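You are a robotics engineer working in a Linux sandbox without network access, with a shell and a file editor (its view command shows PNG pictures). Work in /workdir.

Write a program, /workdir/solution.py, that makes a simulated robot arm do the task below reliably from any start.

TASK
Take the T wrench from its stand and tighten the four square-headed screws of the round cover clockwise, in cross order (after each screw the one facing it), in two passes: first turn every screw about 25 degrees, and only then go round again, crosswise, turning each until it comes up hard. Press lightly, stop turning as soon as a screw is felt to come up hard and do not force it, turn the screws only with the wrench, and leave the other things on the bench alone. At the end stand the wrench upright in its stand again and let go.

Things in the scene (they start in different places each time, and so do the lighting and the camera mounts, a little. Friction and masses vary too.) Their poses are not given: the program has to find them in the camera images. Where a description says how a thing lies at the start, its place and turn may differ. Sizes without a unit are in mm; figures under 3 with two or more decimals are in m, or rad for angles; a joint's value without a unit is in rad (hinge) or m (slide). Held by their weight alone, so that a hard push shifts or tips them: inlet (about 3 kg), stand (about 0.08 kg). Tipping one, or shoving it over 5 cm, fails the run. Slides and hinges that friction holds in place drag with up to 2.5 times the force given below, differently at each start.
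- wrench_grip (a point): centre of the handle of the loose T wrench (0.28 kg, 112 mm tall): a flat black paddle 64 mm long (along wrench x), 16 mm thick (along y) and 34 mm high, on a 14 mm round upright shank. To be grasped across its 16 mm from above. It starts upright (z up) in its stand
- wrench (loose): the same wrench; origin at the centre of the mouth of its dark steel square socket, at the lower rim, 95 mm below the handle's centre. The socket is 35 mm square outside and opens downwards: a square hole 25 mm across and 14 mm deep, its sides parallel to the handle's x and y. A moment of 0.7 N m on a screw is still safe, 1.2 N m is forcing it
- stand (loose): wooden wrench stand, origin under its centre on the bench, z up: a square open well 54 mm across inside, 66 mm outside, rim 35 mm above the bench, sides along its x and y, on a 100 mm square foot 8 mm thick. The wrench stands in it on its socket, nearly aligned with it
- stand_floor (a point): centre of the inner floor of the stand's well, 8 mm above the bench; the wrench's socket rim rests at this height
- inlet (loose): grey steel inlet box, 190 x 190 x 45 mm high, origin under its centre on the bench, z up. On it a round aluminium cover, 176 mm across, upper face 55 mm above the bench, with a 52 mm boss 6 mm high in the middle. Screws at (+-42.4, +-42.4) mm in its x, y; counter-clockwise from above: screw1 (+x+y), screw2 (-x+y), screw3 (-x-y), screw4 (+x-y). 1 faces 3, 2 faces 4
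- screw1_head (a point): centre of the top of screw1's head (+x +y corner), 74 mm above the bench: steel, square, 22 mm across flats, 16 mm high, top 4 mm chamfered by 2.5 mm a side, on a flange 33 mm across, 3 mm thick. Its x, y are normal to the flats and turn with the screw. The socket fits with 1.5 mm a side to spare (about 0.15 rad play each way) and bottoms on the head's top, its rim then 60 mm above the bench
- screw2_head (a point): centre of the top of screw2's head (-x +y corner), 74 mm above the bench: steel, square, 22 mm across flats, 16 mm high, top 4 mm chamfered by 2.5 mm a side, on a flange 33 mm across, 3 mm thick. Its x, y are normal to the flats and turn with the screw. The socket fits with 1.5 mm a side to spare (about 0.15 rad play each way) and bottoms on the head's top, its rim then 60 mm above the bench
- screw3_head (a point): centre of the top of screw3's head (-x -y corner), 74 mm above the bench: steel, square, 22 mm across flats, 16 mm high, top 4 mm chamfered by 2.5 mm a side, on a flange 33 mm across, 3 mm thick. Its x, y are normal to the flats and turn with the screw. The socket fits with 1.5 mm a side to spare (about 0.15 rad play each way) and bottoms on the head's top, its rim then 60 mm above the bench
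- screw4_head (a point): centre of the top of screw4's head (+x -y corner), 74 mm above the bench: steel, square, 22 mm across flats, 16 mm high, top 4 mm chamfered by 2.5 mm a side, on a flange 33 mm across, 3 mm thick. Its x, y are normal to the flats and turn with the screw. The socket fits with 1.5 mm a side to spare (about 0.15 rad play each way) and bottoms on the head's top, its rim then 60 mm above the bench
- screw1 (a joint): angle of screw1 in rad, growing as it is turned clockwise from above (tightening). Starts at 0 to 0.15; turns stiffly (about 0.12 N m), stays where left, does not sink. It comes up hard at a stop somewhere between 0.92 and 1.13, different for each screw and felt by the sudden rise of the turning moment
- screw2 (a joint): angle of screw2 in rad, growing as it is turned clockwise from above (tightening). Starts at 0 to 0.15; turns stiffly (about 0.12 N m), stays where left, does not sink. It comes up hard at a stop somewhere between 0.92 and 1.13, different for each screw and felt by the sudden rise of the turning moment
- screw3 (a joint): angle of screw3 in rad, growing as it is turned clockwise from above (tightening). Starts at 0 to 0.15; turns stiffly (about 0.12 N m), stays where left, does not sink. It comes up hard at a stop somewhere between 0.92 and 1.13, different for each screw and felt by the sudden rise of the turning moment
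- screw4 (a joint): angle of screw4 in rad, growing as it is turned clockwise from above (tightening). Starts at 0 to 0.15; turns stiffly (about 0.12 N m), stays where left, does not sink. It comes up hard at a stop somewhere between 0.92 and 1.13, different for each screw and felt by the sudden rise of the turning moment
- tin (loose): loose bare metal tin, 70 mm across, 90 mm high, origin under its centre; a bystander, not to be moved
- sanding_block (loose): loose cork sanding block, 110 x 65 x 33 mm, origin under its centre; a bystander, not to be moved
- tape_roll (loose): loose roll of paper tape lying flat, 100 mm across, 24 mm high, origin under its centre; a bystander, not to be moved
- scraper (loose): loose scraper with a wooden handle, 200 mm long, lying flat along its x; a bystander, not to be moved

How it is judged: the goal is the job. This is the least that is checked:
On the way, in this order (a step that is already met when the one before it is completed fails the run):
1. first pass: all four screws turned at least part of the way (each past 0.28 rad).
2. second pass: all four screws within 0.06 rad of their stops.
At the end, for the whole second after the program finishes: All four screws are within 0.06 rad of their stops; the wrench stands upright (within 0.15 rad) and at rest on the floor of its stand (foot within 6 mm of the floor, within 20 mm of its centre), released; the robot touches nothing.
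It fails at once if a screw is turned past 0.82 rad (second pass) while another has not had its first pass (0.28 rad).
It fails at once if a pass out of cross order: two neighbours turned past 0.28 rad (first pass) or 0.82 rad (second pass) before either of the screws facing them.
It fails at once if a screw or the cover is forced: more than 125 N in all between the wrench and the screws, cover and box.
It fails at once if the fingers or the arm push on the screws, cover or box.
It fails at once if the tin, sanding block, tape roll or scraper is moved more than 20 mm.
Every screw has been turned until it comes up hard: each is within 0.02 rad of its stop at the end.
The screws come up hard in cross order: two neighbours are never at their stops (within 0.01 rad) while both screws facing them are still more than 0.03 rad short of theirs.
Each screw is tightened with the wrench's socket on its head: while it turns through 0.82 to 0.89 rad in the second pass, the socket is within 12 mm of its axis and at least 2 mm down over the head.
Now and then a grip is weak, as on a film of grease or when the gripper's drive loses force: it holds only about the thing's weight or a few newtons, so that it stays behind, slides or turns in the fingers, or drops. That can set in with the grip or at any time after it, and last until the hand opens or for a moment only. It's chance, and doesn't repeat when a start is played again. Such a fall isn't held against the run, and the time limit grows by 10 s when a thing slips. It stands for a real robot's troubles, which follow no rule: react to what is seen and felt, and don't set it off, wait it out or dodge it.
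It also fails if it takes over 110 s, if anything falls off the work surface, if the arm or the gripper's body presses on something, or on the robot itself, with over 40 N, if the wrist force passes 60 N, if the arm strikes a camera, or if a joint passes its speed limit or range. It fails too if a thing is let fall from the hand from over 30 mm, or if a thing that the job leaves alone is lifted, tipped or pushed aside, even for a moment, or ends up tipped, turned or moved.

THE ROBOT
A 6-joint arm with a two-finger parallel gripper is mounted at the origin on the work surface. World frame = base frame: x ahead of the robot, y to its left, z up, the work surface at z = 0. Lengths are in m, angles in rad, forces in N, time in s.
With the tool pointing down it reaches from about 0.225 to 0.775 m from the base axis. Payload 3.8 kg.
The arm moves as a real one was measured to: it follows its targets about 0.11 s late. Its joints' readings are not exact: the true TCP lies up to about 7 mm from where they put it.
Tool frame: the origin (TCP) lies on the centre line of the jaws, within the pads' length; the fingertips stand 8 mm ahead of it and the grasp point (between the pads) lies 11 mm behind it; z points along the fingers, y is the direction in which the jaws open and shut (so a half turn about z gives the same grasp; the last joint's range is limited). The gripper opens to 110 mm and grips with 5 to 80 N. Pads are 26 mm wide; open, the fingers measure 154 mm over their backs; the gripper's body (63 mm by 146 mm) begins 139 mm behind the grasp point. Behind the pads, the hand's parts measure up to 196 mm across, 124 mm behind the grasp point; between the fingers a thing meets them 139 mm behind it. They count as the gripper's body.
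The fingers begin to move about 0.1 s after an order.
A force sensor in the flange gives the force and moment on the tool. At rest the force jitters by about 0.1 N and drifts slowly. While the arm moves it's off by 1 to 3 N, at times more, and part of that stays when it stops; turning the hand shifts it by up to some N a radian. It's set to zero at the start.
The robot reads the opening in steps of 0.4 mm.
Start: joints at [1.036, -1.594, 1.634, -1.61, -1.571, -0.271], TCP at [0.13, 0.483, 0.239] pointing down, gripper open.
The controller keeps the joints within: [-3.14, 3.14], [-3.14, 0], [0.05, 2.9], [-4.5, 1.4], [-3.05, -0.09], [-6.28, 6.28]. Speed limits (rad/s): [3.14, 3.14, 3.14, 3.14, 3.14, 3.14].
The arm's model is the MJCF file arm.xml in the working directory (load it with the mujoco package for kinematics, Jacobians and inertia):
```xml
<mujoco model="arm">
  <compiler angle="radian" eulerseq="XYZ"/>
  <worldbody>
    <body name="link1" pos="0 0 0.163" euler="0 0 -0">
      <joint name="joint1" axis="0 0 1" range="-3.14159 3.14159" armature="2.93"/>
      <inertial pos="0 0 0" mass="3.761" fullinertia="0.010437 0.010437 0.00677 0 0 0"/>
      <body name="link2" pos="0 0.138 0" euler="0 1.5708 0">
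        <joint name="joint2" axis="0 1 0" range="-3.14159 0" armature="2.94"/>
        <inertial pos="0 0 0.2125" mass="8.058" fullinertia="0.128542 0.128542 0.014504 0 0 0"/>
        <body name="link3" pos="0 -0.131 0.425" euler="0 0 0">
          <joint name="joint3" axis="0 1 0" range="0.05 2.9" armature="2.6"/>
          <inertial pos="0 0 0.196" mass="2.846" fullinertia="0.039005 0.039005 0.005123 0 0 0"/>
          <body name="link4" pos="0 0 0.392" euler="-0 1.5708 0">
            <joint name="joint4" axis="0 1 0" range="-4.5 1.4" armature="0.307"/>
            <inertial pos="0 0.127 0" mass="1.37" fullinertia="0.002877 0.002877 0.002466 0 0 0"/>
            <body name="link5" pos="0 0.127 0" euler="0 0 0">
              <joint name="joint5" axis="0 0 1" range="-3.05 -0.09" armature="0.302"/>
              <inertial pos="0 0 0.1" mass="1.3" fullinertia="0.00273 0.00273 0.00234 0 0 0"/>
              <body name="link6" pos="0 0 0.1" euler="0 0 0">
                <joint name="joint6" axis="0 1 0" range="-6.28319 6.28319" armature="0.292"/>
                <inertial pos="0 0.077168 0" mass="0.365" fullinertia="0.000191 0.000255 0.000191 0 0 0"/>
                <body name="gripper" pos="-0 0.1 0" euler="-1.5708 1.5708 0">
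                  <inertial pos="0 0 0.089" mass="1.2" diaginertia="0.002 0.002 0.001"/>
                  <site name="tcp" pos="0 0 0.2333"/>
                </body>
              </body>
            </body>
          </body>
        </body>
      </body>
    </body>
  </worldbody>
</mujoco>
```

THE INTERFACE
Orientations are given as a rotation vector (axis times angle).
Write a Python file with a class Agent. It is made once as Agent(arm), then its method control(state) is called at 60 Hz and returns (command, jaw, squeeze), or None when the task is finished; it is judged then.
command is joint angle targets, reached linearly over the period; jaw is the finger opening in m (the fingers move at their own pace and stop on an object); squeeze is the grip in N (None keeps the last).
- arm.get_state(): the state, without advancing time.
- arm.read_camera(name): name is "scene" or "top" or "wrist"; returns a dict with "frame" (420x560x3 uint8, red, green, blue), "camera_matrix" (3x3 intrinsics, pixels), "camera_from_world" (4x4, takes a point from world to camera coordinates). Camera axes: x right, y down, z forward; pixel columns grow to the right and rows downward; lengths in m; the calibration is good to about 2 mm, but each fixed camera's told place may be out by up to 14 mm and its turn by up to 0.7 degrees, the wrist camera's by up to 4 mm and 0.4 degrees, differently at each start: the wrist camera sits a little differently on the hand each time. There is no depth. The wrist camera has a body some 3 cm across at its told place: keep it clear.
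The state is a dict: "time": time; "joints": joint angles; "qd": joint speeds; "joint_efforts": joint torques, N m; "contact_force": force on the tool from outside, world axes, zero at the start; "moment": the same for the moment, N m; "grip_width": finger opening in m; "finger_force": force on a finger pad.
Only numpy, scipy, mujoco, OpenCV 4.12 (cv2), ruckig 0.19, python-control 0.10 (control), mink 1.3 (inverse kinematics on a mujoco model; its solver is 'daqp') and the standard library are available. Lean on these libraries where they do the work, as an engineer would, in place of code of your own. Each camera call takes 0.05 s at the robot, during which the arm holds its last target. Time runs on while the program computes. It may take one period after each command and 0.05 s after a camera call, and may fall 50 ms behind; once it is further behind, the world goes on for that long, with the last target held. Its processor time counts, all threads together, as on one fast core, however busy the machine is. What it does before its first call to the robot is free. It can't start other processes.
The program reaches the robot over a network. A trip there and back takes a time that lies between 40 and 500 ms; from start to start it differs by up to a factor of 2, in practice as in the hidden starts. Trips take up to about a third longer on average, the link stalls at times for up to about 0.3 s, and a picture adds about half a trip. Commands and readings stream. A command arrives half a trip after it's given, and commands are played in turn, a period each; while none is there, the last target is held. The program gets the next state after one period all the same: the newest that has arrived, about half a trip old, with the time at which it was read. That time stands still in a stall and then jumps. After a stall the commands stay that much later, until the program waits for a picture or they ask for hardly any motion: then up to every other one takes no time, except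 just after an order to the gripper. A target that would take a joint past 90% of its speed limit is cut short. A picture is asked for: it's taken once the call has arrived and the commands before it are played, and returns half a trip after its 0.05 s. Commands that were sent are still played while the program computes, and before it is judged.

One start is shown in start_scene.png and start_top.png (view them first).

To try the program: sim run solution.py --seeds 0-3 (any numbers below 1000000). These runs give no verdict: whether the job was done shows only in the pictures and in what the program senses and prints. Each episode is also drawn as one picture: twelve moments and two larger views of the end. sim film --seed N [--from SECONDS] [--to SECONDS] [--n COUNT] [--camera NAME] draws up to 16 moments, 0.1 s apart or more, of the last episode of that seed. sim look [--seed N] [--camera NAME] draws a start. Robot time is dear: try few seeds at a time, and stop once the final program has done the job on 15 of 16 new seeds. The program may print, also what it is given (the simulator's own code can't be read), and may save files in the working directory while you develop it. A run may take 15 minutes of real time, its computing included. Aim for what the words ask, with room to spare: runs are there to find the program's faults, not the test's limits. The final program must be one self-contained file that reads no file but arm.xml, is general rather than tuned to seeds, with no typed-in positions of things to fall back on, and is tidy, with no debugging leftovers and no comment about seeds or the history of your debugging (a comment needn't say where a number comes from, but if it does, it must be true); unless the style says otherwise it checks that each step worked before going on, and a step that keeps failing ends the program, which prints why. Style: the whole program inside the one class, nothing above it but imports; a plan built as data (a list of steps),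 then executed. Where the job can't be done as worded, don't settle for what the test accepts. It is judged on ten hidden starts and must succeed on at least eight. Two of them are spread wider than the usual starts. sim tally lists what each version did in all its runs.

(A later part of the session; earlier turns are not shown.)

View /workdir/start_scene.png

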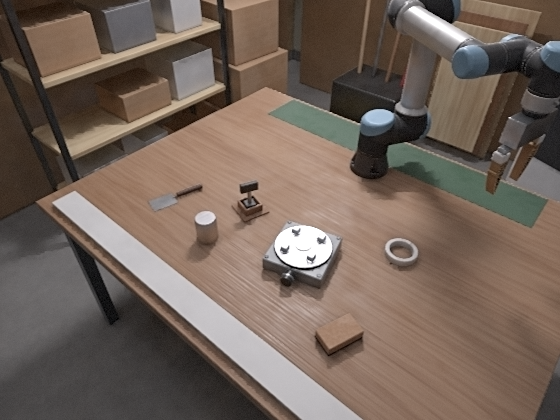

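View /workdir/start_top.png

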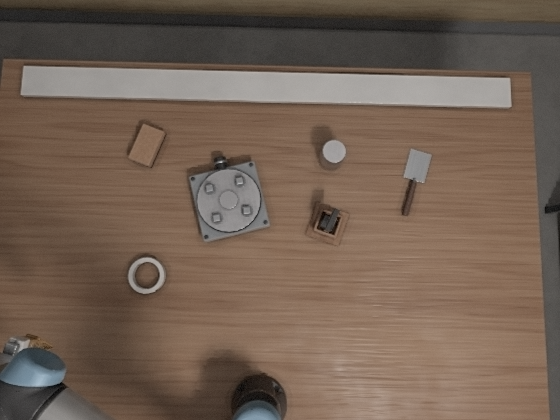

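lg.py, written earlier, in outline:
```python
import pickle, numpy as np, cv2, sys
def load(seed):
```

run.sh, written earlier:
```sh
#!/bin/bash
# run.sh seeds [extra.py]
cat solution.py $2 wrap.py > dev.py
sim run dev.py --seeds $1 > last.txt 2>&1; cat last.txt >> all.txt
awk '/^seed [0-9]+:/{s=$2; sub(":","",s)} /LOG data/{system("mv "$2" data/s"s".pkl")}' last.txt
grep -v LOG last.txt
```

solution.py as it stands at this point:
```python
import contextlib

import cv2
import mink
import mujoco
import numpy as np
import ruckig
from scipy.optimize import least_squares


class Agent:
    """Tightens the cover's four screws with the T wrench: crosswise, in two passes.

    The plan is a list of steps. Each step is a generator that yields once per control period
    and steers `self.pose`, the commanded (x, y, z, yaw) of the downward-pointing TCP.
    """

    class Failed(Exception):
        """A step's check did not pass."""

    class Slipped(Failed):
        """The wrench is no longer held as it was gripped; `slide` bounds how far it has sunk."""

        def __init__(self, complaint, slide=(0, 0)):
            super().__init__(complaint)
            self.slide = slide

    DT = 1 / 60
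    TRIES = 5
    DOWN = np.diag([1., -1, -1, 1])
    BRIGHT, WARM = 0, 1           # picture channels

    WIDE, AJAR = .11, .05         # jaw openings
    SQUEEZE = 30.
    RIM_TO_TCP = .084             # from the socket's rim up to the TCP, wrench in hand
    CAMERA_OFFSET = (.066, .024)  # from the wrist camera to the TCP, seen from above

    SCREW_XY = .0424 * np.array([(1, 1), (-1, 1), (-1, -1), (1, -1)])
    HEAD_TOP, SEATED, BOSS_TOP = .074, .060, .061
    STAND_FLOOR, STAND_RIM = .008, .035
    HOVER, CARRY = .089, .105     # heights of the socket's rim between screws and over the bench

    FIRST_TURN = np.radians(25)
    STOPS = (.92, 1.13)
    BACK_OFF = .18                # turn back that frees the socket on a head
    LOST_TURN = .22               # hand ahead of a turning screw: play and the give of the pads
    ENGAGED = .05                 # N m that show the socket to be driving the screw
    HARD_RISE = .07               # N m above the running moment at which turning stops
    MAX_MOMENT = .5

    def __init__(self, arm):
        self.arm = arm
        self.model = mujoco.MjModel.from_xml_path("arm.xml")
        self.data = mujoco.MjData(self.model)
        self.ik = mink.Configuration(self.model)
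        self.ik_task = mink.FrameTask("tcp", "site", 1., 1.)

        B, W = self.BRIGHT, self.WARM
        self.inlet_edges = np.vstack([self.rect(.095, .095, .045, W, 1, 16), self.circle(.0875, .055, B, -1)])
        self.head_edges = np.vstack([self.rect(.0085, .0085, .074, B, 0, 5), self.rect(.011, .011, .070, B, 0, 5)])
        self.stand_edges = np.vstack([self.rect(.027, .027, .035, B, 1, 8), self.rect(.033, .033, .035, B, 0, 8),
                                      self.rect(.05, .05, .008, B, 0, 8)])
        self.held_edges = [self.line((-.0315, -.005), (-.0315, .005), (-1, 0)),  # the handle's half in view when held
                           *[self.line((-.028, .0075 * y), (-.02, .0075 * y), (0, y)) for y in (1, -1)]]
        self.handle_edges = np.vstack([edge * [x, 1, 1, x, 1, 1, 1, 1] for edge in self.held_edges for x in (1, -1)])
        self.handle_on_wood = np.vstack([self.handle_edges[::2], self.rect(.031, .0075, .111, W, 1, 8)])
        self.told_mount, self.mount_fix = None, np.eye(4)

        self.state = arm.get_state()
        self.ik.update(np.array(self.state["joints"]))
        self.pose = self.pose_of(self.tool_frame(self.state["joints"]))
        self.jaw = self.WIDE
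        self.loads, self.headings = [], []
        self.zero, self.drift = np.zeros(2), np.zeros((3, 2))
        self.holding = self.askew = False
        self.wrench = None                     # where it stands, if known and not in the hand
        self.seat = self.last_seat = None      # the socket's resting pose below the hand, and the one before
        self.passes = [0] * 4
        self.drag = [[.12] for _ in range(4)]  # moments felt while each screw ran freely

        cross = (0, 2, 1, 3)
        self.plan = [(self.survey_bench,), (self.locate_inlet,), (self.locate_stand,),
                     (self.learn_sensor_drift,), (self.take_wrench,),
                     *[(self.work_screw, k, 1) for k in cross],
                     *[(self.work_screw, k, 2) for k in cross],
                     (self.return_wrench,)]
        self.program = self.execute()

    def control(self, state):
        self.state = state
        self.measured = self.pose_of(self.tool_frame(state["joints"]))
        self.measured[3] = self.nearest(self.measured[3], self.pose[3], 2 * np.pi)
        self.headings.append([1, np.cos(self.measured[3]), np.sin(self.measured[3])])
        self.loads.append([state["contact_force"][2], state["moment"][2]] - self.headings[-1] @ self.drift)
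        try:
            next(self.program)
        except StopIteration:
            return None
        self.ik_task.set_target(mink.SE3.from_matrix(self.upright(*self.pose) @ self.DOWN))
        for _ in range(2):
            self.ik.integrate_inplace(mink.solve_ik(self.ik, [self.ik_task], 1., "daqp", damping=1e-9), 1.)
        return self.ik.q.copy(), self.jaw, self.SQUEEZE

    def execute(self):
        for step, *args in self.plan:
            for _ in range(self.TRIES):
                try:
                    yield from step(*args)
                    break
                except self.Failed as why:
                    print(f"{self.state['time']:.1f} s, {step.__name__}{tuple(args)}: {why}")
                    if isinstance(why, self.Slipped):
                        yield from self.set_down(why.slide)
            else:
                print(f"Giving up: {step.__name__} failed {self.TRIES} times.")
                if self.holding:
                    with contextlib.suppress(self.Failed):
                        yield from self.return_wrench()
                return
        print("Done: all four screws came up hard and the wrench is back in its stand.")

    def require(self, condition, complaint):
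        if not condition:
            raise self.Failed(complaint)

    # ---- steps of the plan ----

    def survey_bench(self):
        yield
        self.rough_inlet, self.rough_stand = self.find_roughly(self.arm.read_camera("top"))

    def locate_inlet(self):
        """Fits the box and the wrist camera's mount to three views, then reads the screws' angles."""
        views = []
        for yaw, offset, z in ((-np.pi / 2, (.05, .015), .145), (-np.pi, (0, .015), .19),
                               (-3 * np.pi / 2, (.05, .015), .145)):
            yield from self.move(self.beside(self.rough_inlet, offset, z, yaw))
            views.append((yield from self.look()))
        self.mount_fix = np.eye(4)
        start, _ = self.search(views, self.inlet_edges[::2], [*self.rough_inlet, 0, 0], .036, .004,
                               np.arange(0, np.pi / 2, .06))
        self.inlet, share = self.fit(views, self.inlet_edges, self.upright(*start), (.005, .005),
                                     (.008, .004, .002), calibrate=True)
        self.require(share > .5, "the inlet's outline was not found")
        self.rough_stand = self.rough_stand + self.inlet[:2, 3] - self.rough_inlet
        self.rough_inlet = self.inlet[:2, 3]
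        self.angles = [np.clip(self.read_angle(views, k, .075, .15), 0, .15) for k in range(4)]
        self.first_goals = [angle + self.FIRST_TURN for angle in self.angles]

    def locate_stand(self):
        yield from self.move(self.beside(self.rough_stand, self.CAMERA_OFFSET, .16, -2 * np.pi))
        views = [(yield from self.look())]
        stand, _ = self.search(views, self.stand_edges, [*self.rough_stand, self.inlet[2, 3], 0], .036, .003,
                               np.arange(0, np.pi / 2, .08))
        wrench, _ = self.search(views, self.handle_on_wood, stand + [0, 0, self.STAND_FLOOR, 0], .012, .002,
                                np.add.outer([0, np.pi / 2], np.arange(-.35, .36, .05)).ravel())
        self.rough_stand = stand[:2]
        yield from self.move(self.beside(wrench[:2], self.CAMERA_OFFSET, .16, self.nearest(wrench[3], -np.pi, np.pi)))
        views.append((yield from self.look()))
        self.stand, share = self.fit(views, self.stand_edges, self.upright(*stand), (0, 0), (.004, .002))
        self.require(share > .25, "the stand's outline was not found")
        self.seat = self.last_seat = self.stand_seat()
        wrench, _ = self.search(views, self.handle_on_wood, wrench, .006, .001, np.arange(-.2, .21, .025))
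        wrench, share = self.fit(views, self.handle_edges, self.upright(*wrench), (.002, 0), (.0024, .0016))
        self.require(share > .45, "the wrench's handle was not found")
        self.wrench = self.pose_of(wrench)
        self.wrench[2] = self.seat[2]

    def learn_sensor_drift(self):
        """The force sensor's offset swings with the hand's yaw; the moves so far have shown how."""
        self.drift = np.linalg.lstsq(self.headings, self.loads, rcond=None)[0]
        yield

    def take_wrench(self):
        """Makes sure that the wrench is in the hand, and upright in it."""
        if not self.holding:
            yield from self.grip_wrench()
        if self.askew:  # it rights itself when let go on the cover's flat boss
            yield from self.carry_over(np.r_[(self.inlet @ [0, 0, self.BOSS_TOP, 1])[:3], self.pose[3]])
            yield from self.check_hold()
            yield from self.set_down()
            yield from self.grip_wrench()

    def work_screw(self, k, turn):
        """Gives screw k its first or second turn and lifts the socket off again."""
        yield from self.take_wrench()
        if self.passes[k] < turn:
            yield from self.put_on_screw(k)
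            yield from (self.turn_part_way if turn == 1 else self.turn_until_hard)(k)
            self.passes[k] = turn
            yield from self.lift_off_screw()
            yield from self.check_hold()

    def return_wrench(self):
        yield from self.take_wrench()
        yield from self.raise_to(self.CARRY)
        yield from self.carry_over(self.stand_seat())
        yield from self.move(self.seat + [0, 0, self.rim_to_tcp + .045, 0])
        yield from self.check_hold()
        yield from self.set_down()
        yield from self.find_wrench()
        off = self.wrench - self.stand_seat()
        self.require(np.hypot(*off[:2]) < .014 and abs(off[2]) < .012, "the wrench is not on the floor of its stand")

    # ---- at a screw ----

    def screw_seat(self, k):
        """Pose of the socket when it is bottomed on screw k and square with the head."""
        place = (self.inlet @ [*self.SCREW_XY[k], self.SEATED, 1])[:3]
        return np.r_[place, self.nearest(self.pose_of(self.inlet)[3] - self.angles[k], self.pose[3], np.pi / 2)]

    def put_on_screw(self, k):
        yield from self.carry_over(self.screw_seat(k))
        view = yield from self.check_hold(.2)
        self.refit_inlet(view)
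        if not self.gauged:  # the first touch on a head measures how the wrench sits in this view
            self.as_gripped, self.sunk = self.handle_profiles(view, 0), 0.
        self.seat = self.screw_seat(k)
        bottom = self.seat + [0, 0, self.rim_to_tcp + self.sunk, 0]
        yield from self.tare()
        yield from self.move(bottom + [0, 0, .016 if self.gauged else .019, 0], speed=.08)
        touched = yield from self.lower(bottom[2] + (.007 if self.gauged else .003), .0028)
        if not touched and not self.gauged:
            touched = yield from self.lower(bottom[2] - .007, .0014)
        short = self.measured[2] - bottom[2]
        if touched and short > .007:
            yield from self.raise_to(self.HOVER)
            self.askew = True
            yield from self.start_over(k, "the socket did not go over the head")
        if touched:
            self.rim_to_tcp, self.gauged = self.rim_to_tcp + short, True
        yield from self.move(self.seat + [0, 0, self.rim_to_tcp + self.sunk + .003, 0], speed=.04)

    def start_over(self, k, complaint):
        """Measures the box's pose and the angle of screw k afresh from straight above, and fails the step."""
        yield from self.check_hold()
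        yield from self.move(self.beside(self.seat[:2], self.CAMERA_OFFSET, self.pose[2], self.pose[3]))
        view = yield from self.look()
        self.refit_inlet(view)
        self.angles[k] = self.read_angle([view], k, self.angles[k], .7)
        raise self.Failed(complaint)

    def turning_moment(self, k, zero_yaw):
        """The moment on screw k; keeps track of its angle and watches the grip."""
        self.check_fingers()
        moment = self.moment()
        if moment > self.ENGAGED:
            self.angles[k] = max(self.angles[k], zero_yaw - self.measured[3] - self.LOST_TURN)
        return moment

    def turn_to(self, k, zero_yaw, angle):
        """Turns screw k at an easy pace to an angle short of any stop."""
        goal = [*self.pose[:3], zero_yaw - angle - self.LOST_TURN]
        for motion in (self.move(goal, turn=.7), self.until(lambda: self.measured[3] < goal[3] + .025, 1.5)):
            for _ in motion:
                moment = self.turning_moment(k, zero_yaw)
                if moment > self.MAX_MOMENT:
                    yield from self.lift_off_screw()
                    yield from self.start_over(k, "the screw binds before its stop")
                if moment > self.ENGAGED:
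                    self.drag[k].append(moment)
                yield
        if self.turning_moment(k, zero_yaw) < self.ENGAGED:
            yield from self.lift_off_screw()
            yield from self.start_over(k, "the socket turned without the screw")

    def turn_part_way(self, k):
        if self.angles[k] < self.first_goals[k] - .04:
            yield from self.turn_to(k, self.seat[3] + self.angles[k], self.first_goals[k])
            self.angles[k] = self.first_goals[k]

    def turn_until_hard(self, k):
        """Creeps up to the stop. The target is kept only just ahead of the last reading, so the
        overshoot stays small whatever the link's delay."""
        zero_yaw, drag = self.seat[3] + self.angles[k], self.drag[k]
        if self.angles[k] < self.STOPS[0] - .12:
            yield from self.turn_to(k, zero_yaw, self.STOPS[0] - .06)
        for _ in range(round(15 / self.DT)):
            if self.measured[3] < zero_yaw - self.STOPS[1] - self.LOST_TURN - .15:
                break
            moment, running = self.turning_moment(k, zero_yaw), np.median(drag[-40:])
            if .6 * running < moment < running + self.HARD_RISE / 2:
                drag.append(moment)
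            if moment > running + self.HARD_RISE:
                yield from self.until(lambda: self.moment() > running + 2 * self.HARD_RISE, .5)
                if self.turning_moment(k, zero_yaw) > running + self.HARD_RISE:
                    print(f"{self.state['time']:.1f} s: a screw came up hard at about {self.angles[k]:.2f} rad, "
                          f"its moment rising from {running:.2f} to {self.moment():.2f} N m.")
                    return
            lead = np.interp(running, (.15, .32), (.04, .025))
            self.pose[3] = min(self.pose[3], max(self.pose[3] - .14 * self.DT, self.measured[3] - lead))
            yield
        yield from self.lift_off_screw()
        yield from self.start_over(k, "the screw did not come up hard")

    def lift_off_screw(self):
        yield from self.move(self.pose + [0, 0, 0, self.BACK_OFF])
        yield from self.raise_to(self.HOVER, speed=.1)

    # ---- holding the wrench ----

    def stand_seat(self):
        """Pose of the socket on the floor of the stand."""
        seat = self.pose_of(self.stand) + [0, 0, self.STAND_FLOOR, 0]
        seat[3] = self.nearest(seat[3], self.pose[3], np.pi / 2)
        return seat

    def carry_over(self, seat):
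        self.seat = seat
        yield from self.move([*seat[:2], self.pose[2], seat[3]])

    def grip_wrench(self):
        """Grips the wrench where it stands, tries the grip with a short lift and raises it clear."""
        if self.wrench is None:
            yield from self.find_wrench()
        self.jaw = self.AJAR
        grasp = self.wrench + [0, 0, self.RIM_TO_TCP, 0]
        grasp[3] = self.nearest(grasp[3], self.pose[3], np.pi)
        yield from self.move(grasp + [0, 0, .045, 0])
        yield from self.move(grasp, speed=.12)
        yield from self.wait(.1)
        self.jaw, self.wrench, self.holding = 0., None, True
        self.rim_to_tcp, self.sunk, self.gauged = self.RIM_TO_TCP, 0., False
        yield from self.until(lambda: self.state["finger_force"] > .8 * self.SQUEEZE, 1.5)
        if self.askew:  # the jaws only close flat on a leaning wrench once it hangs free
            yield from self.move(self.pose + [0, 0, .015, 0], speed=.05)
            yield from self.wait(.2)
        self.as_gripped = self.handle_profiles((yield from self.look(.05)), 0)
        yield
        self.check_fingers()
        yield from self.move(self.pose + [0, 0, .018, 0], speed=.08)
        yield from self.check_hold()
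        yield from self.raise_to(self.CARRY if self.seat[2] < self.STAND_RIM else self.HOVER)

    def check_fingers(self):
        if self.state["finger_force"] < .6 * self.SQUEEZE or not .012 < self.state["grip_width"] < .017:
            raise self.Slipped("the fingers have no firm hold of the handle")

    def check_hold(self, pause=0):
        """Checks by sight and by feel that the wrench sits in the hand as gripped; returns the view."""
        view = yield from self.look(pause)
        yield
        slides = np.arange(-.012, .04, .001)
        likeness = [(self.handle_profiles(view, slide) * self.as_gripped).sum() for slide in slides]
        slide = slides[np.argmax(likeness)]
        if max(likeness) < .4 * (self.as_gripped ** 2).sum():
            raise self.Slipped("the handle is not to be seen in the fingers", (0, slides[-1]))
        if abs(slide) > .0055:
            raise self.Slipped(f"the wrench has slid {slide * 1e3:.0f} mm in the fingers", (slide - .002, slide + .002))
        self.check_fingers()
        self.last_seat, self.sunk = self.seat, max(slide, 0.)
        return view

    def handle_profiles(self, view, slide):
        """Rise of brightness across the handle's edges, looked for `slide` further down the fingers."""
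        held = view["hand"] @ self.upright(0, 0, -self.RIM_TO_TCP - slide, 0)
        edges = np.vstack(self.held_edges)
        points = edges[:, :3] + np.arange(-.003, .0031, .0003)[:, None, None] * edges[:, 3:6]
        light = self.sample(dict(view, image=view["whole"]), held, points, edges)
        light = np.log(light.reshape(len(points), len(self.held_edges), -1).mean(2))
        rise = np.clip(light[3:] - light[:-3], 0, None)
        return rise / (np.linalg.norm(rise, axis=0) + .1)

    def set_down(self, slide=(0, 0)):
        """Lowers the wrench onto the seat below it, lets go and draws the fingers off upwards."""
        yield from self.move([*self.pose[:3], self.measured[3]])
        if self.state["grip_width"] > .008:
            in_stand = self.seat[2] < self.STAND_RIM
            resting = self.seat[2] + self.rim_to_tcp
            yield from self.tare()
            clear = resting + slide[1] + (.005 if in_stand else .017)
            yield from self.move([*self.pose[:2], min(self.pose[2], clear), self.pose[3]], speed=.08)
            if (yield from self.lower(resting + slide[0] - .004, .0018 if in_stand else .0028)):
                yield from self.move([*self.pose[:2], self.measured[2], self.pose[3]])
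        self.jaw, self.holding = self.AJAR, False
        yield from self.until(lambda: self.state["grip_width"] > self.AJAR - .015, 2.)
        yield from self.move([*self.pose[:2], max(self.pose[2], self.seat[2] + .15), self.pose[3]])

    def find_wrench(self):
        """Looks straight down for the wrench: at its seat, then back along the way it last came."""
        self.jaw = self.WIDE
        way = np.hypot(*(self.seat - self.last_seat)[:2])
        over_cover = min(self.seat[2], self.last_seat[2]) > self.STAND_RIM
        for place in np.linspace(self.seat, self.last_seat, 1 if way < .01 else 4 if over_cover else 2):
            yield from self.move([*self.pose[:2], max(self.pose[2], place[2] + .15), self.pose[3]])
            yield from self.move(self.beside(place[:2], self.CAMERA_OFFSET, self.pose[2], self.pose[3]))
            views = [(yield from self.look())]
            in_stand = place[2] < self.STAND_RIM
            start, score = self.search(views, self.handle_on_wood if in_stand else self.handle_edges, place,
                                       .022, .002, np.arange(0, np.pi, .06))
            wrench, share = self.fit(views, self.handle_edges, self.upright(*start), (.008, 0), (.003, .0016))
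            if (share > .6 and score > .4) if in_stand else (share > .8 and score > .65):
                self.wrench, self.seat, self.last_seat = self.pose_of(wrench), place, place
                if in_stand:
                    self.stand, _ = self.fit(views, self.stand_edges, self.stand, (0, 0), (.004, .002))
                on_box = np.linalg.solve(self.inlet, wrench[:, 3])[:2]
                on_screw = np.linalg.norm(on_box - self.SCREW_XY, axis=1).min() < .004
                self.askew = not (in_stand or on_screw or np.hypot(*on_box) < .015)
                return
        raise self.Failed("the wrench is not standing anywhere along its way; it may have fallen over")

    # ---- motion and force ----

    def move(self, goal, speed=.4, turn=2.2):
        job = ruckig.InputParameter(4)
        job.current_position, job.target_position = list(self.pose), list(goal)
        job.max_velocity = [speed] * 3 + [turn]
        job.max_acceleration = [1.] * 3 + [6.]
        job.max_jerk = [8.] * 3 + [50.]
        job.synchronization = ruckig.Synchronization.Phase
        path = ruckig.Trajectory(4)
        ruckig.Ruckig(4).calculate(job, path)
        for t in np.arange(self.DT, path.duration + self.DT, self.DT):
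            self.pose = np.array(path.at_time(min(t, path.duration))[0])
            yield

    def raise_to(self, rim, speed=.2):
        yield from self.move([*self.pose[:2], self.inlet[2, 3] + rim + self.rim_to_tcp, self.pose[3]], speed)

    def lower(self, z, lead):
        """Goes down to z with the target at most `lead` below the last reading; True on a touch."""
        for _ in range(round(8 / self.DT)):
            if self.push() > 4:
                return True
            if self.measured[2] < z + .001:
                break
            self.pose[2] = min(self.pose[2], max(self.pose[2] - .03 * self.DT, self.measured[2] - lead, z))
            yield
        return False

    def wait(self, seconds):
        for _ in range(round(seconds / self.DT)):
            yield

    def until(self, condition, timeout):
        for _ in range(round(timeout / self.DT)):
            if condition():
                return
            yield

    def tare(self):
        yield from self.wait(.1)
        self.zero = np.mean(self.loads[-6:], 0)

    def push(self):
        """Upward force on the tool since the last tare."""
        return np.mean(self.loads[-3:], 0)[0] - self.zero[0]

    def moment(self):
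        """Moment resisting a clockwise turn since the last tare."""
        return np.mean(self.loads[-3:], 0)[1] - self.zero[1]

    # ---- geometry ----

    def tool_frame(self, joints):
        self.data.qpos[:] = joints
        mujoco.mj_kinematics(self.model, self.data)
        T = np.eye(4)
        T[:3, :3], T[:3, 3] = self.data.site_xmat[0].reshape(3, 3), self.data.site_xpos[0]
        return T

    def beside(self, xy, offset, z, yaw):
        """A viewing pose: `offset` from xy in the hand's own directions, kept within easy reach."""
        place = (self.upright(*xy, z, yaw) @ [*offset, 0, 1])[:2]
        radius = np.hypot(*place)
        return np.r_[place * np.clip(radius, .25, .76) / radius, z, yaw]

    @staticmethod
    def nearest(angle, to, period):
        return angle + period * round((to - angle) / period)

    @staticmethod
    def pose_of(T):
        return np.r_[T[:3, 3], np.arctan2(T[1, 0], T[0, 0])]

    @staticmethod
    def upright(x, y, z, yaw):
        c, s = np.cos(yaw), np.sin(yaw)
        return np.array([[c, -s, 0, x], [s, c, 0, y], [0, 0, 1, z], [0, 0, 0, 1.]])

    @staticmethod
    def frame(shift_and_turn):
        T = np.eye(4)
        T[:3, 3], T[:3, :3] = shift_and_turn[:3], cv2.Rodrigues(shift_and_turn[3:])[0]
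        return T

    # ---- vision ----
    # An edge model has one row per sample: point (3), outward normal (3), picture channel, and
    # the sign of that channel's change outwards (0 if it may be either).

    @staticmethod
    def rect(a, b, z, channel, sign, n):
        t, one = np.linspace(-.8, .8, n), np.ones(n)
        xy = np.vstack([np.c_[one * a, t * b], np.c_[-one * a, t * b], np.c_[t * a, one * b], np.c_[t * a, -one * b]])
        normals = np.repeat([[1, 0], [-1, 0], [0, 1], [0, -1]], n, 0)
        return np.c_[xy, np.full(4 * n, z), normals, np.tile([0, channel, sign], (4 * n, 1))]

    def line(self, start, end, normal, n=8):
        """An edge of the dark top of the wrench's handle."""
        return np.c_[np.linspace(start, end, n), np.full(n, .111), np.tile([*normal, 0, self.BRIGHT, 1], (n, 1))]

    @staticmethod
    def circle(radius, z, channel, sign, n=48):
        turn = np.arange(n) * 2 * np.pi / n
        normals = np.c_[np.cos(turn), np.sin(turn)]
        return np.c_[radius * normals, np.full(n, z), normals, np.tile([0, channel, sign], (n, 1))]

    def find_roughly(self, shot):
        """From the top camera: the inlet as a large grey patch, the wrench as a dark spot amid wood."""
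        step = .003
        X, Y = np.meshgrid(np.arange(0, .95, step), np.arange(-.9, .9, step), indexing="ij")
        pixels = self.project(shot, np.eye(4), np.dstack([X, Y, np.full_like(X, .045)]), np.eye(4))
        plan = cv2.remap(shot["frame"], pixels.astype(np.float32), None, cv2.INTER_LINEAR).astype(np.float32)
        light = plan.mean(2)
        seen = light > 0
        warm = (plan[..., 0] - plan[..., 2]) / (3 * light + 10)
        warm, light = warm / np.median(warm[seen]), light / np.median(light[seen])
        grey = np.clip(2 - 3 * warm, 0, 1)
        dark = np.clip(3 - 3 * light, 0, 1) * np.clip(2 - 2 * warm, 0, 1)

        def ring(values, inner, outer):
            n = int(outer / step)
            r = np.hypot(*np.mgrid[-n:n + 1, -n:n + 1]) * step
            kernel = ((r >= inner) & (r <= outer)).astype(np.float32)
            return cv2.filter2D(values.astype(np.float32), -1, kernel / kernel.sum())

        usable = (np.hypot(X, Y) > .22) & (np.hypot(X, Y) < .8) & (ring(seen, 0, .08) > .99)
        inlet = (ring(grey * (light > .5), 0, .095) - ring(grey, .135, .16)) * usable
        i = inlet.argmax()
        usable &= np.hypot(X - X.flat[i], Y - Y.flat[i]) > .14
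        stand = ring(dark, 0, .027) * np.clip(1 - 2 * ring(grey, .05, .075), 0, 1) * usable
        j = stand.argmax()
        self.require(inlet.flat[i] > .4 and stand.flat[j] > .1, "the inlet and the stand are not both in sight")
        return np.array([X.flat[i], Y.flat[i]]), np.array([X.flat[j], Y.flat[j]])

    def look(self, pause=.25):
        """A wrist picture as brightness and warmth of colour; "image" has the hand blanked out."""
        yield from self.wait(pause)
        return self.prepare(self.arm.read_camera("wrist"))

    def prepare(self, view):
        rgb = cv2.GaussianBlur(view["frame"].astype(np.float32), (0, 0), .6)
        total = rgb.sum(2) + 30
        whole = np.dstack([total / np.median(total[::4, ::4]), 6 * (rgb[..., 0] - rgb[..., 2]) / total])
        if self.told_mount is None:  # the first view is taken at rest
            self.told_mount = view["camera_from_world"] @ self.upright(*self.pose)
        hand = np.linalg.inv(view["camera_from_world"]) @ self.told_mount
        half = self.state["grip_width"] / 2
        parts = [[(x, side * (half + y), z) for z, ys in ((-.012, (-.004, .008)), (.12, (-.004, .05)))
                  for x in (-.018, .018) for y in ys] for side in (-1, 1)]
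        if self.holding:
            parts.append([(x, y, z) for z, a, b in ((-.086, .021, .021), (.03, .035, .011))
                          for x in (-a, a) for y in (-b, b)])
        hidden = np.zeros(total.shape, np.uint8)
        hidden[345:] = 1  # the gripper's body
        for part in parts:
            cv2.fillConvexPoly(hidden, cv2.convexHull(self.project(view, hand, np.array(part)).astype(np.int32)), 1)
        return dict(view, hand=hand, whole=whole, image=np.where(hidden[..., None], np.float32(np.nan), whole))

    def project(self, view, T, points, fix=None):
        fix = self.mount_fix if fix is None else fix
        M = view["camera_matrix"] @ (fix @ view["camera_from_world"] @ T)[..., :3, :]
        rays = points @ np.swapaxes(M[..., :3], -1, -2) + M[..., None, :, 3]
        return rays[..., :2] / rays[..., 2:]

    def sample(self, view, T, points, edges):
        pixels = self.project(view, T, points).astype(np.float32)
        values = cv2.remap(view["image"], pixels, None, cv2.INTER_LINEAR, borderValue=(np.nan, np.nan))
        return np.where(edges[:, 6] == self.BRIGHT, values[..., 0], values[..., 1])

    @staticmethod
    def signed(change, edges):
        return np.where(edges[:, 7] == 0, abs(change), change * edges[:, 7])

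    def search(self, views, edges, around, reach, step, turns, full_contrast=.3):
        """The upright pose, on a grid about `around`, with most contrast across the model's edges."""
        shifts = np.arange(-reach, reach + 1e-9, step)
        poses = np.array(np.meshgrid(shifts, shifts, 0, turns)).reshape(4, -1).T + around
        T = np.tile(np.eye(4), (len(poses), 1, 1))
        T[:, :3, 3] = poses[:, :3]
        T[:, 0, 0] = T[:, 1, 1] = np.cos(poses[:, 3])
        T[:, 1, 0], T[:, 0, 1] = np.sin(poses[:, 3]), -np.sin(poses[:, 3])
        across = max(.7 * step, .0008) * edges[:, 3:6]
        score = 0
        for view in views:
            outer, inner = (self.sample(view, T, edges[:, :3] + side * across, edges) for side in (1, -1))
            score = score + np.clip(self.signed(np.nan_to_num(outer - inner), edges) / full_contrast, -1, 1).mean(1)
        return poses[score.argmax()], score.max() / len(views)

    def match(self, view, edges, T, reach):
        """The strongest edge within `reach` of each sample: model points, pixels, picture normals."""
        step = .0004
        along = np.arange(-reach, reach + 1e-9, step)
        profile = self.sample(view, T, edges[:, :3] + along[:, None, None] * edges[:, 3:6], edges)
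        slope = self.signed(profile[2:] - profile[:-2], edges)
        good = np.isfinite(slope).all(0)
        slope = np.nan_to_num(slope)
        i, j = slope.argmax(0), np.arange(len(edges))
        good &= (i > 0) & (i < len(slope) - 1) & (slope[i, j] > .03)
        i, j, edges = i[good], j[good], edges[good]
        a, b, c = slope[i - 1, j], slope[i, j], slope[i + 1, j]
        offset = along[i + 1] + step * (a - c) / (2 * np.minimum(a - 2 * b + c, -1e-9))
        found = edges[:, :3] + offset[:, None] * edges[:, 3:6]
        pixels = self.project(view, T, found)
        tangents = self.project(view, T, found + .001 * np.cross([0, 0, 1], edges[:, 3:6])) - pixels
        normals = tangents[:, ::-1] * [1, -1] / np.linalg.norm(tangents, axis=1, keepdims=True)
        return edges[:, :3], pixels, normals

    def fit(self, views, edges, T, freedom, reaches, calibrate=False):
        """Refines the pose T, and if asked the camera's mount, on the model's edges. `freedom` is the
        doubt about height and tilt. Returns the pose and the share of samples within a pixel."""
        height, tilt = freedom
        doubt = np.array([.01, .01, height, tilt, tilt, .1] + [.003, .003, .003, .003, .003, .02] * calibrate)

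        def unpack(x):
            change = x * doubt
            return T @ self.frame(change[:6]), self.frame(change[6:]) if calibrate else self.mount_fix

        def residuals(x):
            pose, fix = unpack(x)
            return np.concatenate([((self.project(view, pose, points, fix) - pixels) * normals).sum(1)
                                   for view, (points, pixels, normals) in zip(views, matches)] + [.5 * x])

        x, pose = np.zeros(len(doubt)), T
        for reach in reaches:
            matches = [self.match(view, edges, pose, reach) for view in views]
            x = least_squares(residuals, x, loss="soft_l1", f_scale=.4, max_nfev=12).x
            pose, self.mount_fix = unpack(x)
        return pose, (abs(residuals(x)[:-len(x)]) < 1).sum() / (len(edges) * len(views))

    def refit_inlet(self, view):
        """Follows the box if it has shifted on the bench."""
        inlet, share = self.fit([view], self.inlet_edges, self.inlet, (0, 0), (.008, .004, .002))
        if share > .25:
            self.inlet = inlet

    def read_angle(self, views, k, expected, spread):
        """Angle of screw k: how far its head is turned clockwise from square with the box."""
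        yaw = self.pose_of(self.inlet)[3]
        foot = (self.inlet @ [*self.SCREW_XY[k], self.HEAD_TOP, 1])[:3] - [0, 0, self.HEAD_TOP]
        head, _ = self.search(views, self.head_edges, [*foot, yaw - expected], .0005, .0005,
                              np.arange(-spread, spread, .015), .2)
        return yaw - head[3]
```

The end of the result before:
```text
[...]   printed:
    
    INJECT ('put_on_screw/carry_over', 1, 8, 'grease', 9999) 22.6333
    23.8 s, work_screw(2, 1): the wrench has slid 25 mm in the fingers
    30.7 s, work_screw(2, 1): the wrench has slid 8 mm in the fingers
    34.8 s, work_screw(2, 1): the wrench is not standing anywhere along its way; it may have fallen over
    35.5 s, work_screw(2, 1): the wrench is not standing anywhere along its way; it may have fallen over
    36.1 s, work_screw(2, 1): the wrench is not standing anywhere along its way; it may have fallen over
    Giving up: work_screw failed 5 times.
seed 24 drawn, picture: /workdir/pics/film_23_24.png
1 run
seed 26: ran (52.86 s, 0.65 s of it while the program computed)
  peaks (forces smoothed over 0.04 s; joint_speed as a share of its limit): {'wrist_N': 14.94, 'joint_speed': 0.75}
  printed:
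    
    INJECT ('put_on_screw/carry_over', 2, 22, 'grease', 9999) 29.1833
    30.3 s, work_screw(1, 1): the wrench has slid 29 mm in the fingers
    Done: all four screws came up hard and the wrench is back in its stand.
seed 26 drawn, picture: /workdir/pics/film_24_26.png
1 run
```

```bash
cd /workdir; python -c "
from lg import *
V,L=load(24); V=[v for v in V if v['name']=='wrist']
I=[cv2.resize(v['frame'][40:330,150:440,::-1],None,fx=2,fy=2) for v in V[9:15]]
cv2.imwrite('pics/c.png',np.vstack([np.hstack(I[:3]),np.hstack(I[3:])]))"
```

View /workdir/pics/c.png

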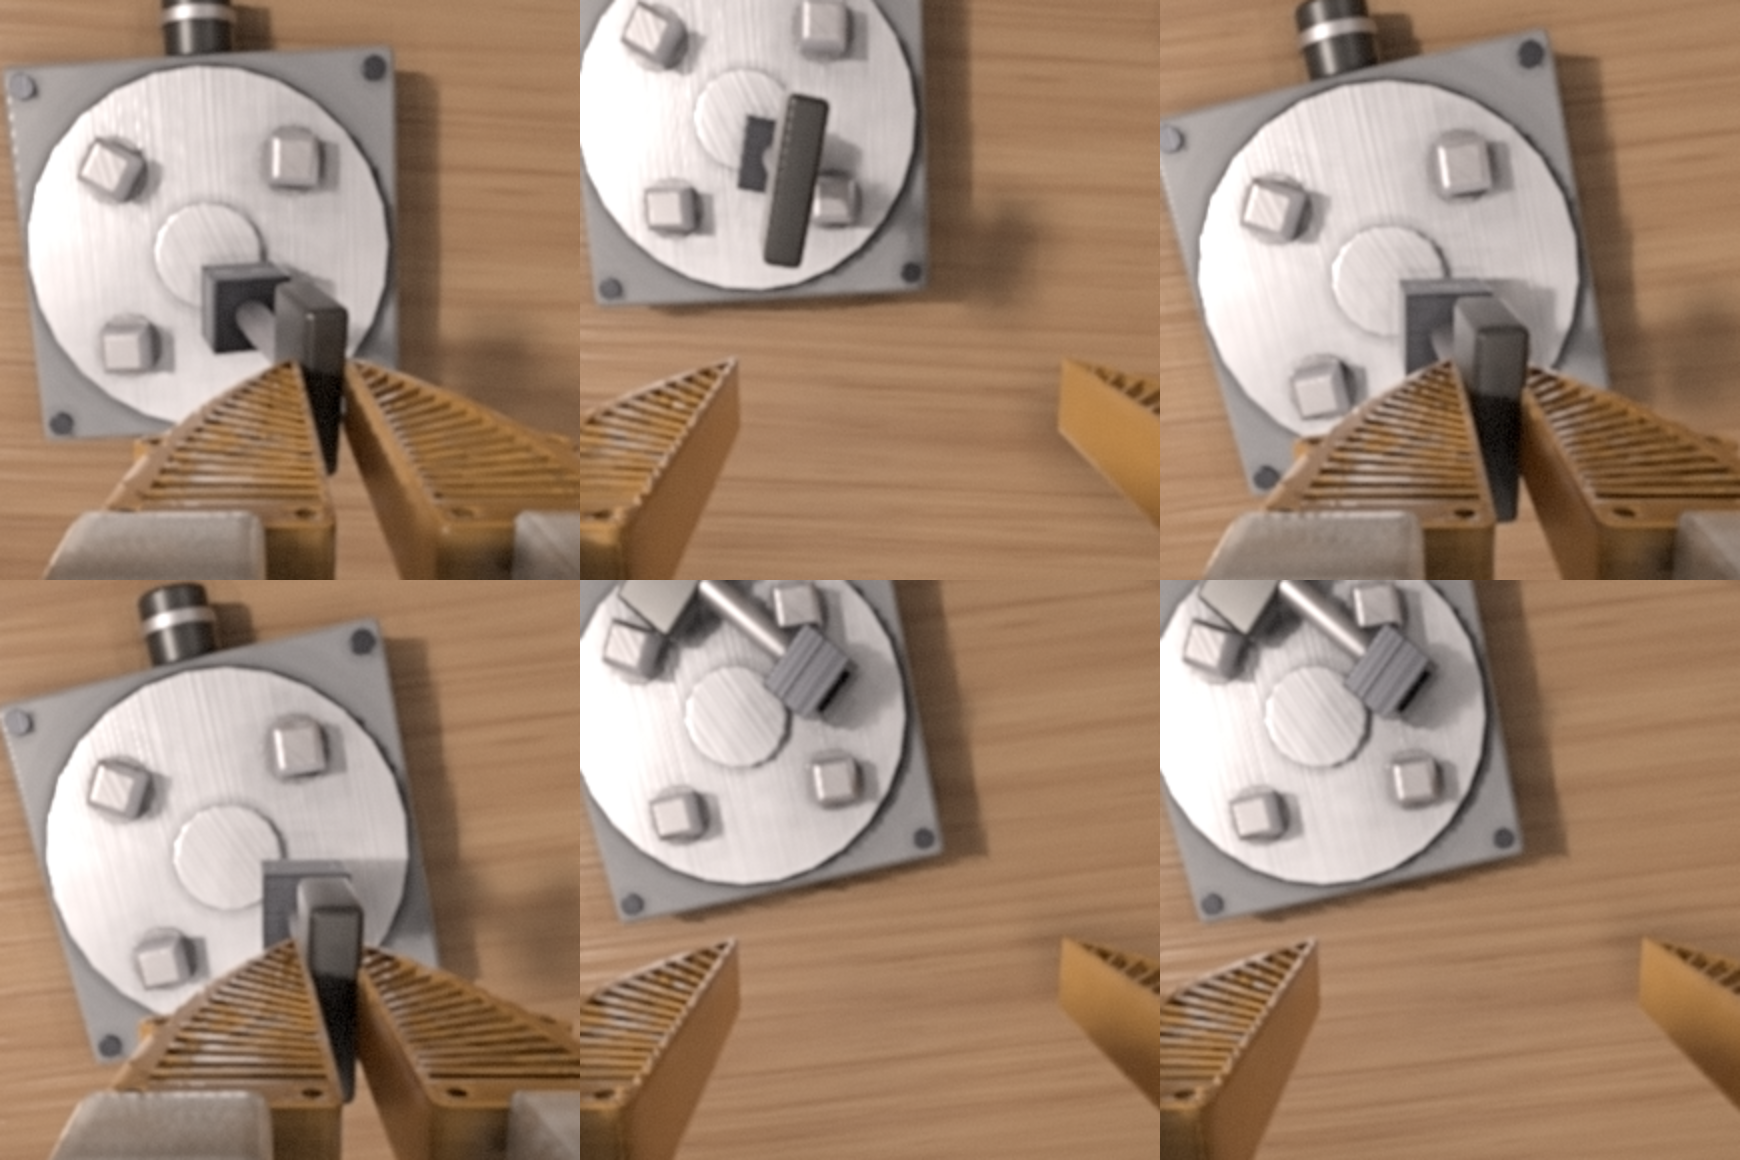

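```bash
cd /workdir; python - <<'E'
exec(open('/workdir/ed.py').read())
rep('''            yield from self.move(self.pose + [0, 0, .015, 0], speed=.05)
            yield from self.wait(.2)
''','''            yield from self.raise_to(self.HOVER, speed=.06)
            yield from self.wait(.2)
''')
rep('''        yield from self.move(self.pose + [0, 0, .018, 0], speed=.08)
        yield from self.check_hold()
        yield from self.raise_to(self.CARRY if self.seat[2] < self.STAND_RIM else self.HOVER)
''','''        if not self.askew:
            yield from self.move(grasp + [0, 0, .018, 0], speed=.08)
            yield from self.check_hold()
            yield from self.raise_to(self.CARRY if self.seat[2] < self.STAND_RIM else self.HOVER)
''')
save()
E
echo "EVENTS=[('put_on_screw/carry_over',1,8,'grease',9999)]; SHORT=2" > e3.py; cat inject.py >> e3.py; ./run.sh 24 e3.py
```

```text
seed 24: ran (55.06 s, 0.78 s of it while the program computed)
  peaks (forces smoothed over 0.04 s; joint_speed as a share of its limit): {'wrist_N': 22.34, 'joint_speed': 0.76}
  printed:
    
    INJECT ('put_on_screw/carry_over', 1, 8, 'grease', 9999) 22.65
    23.8 s, work_screw(2, 1): the wrench has slid 28 mm in the fingers
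    Done: all four screws came up hard and the wrench is back in its stand.
seed 24 drawn, picture: /workdir/pics/film_25_24.png
1 run
```

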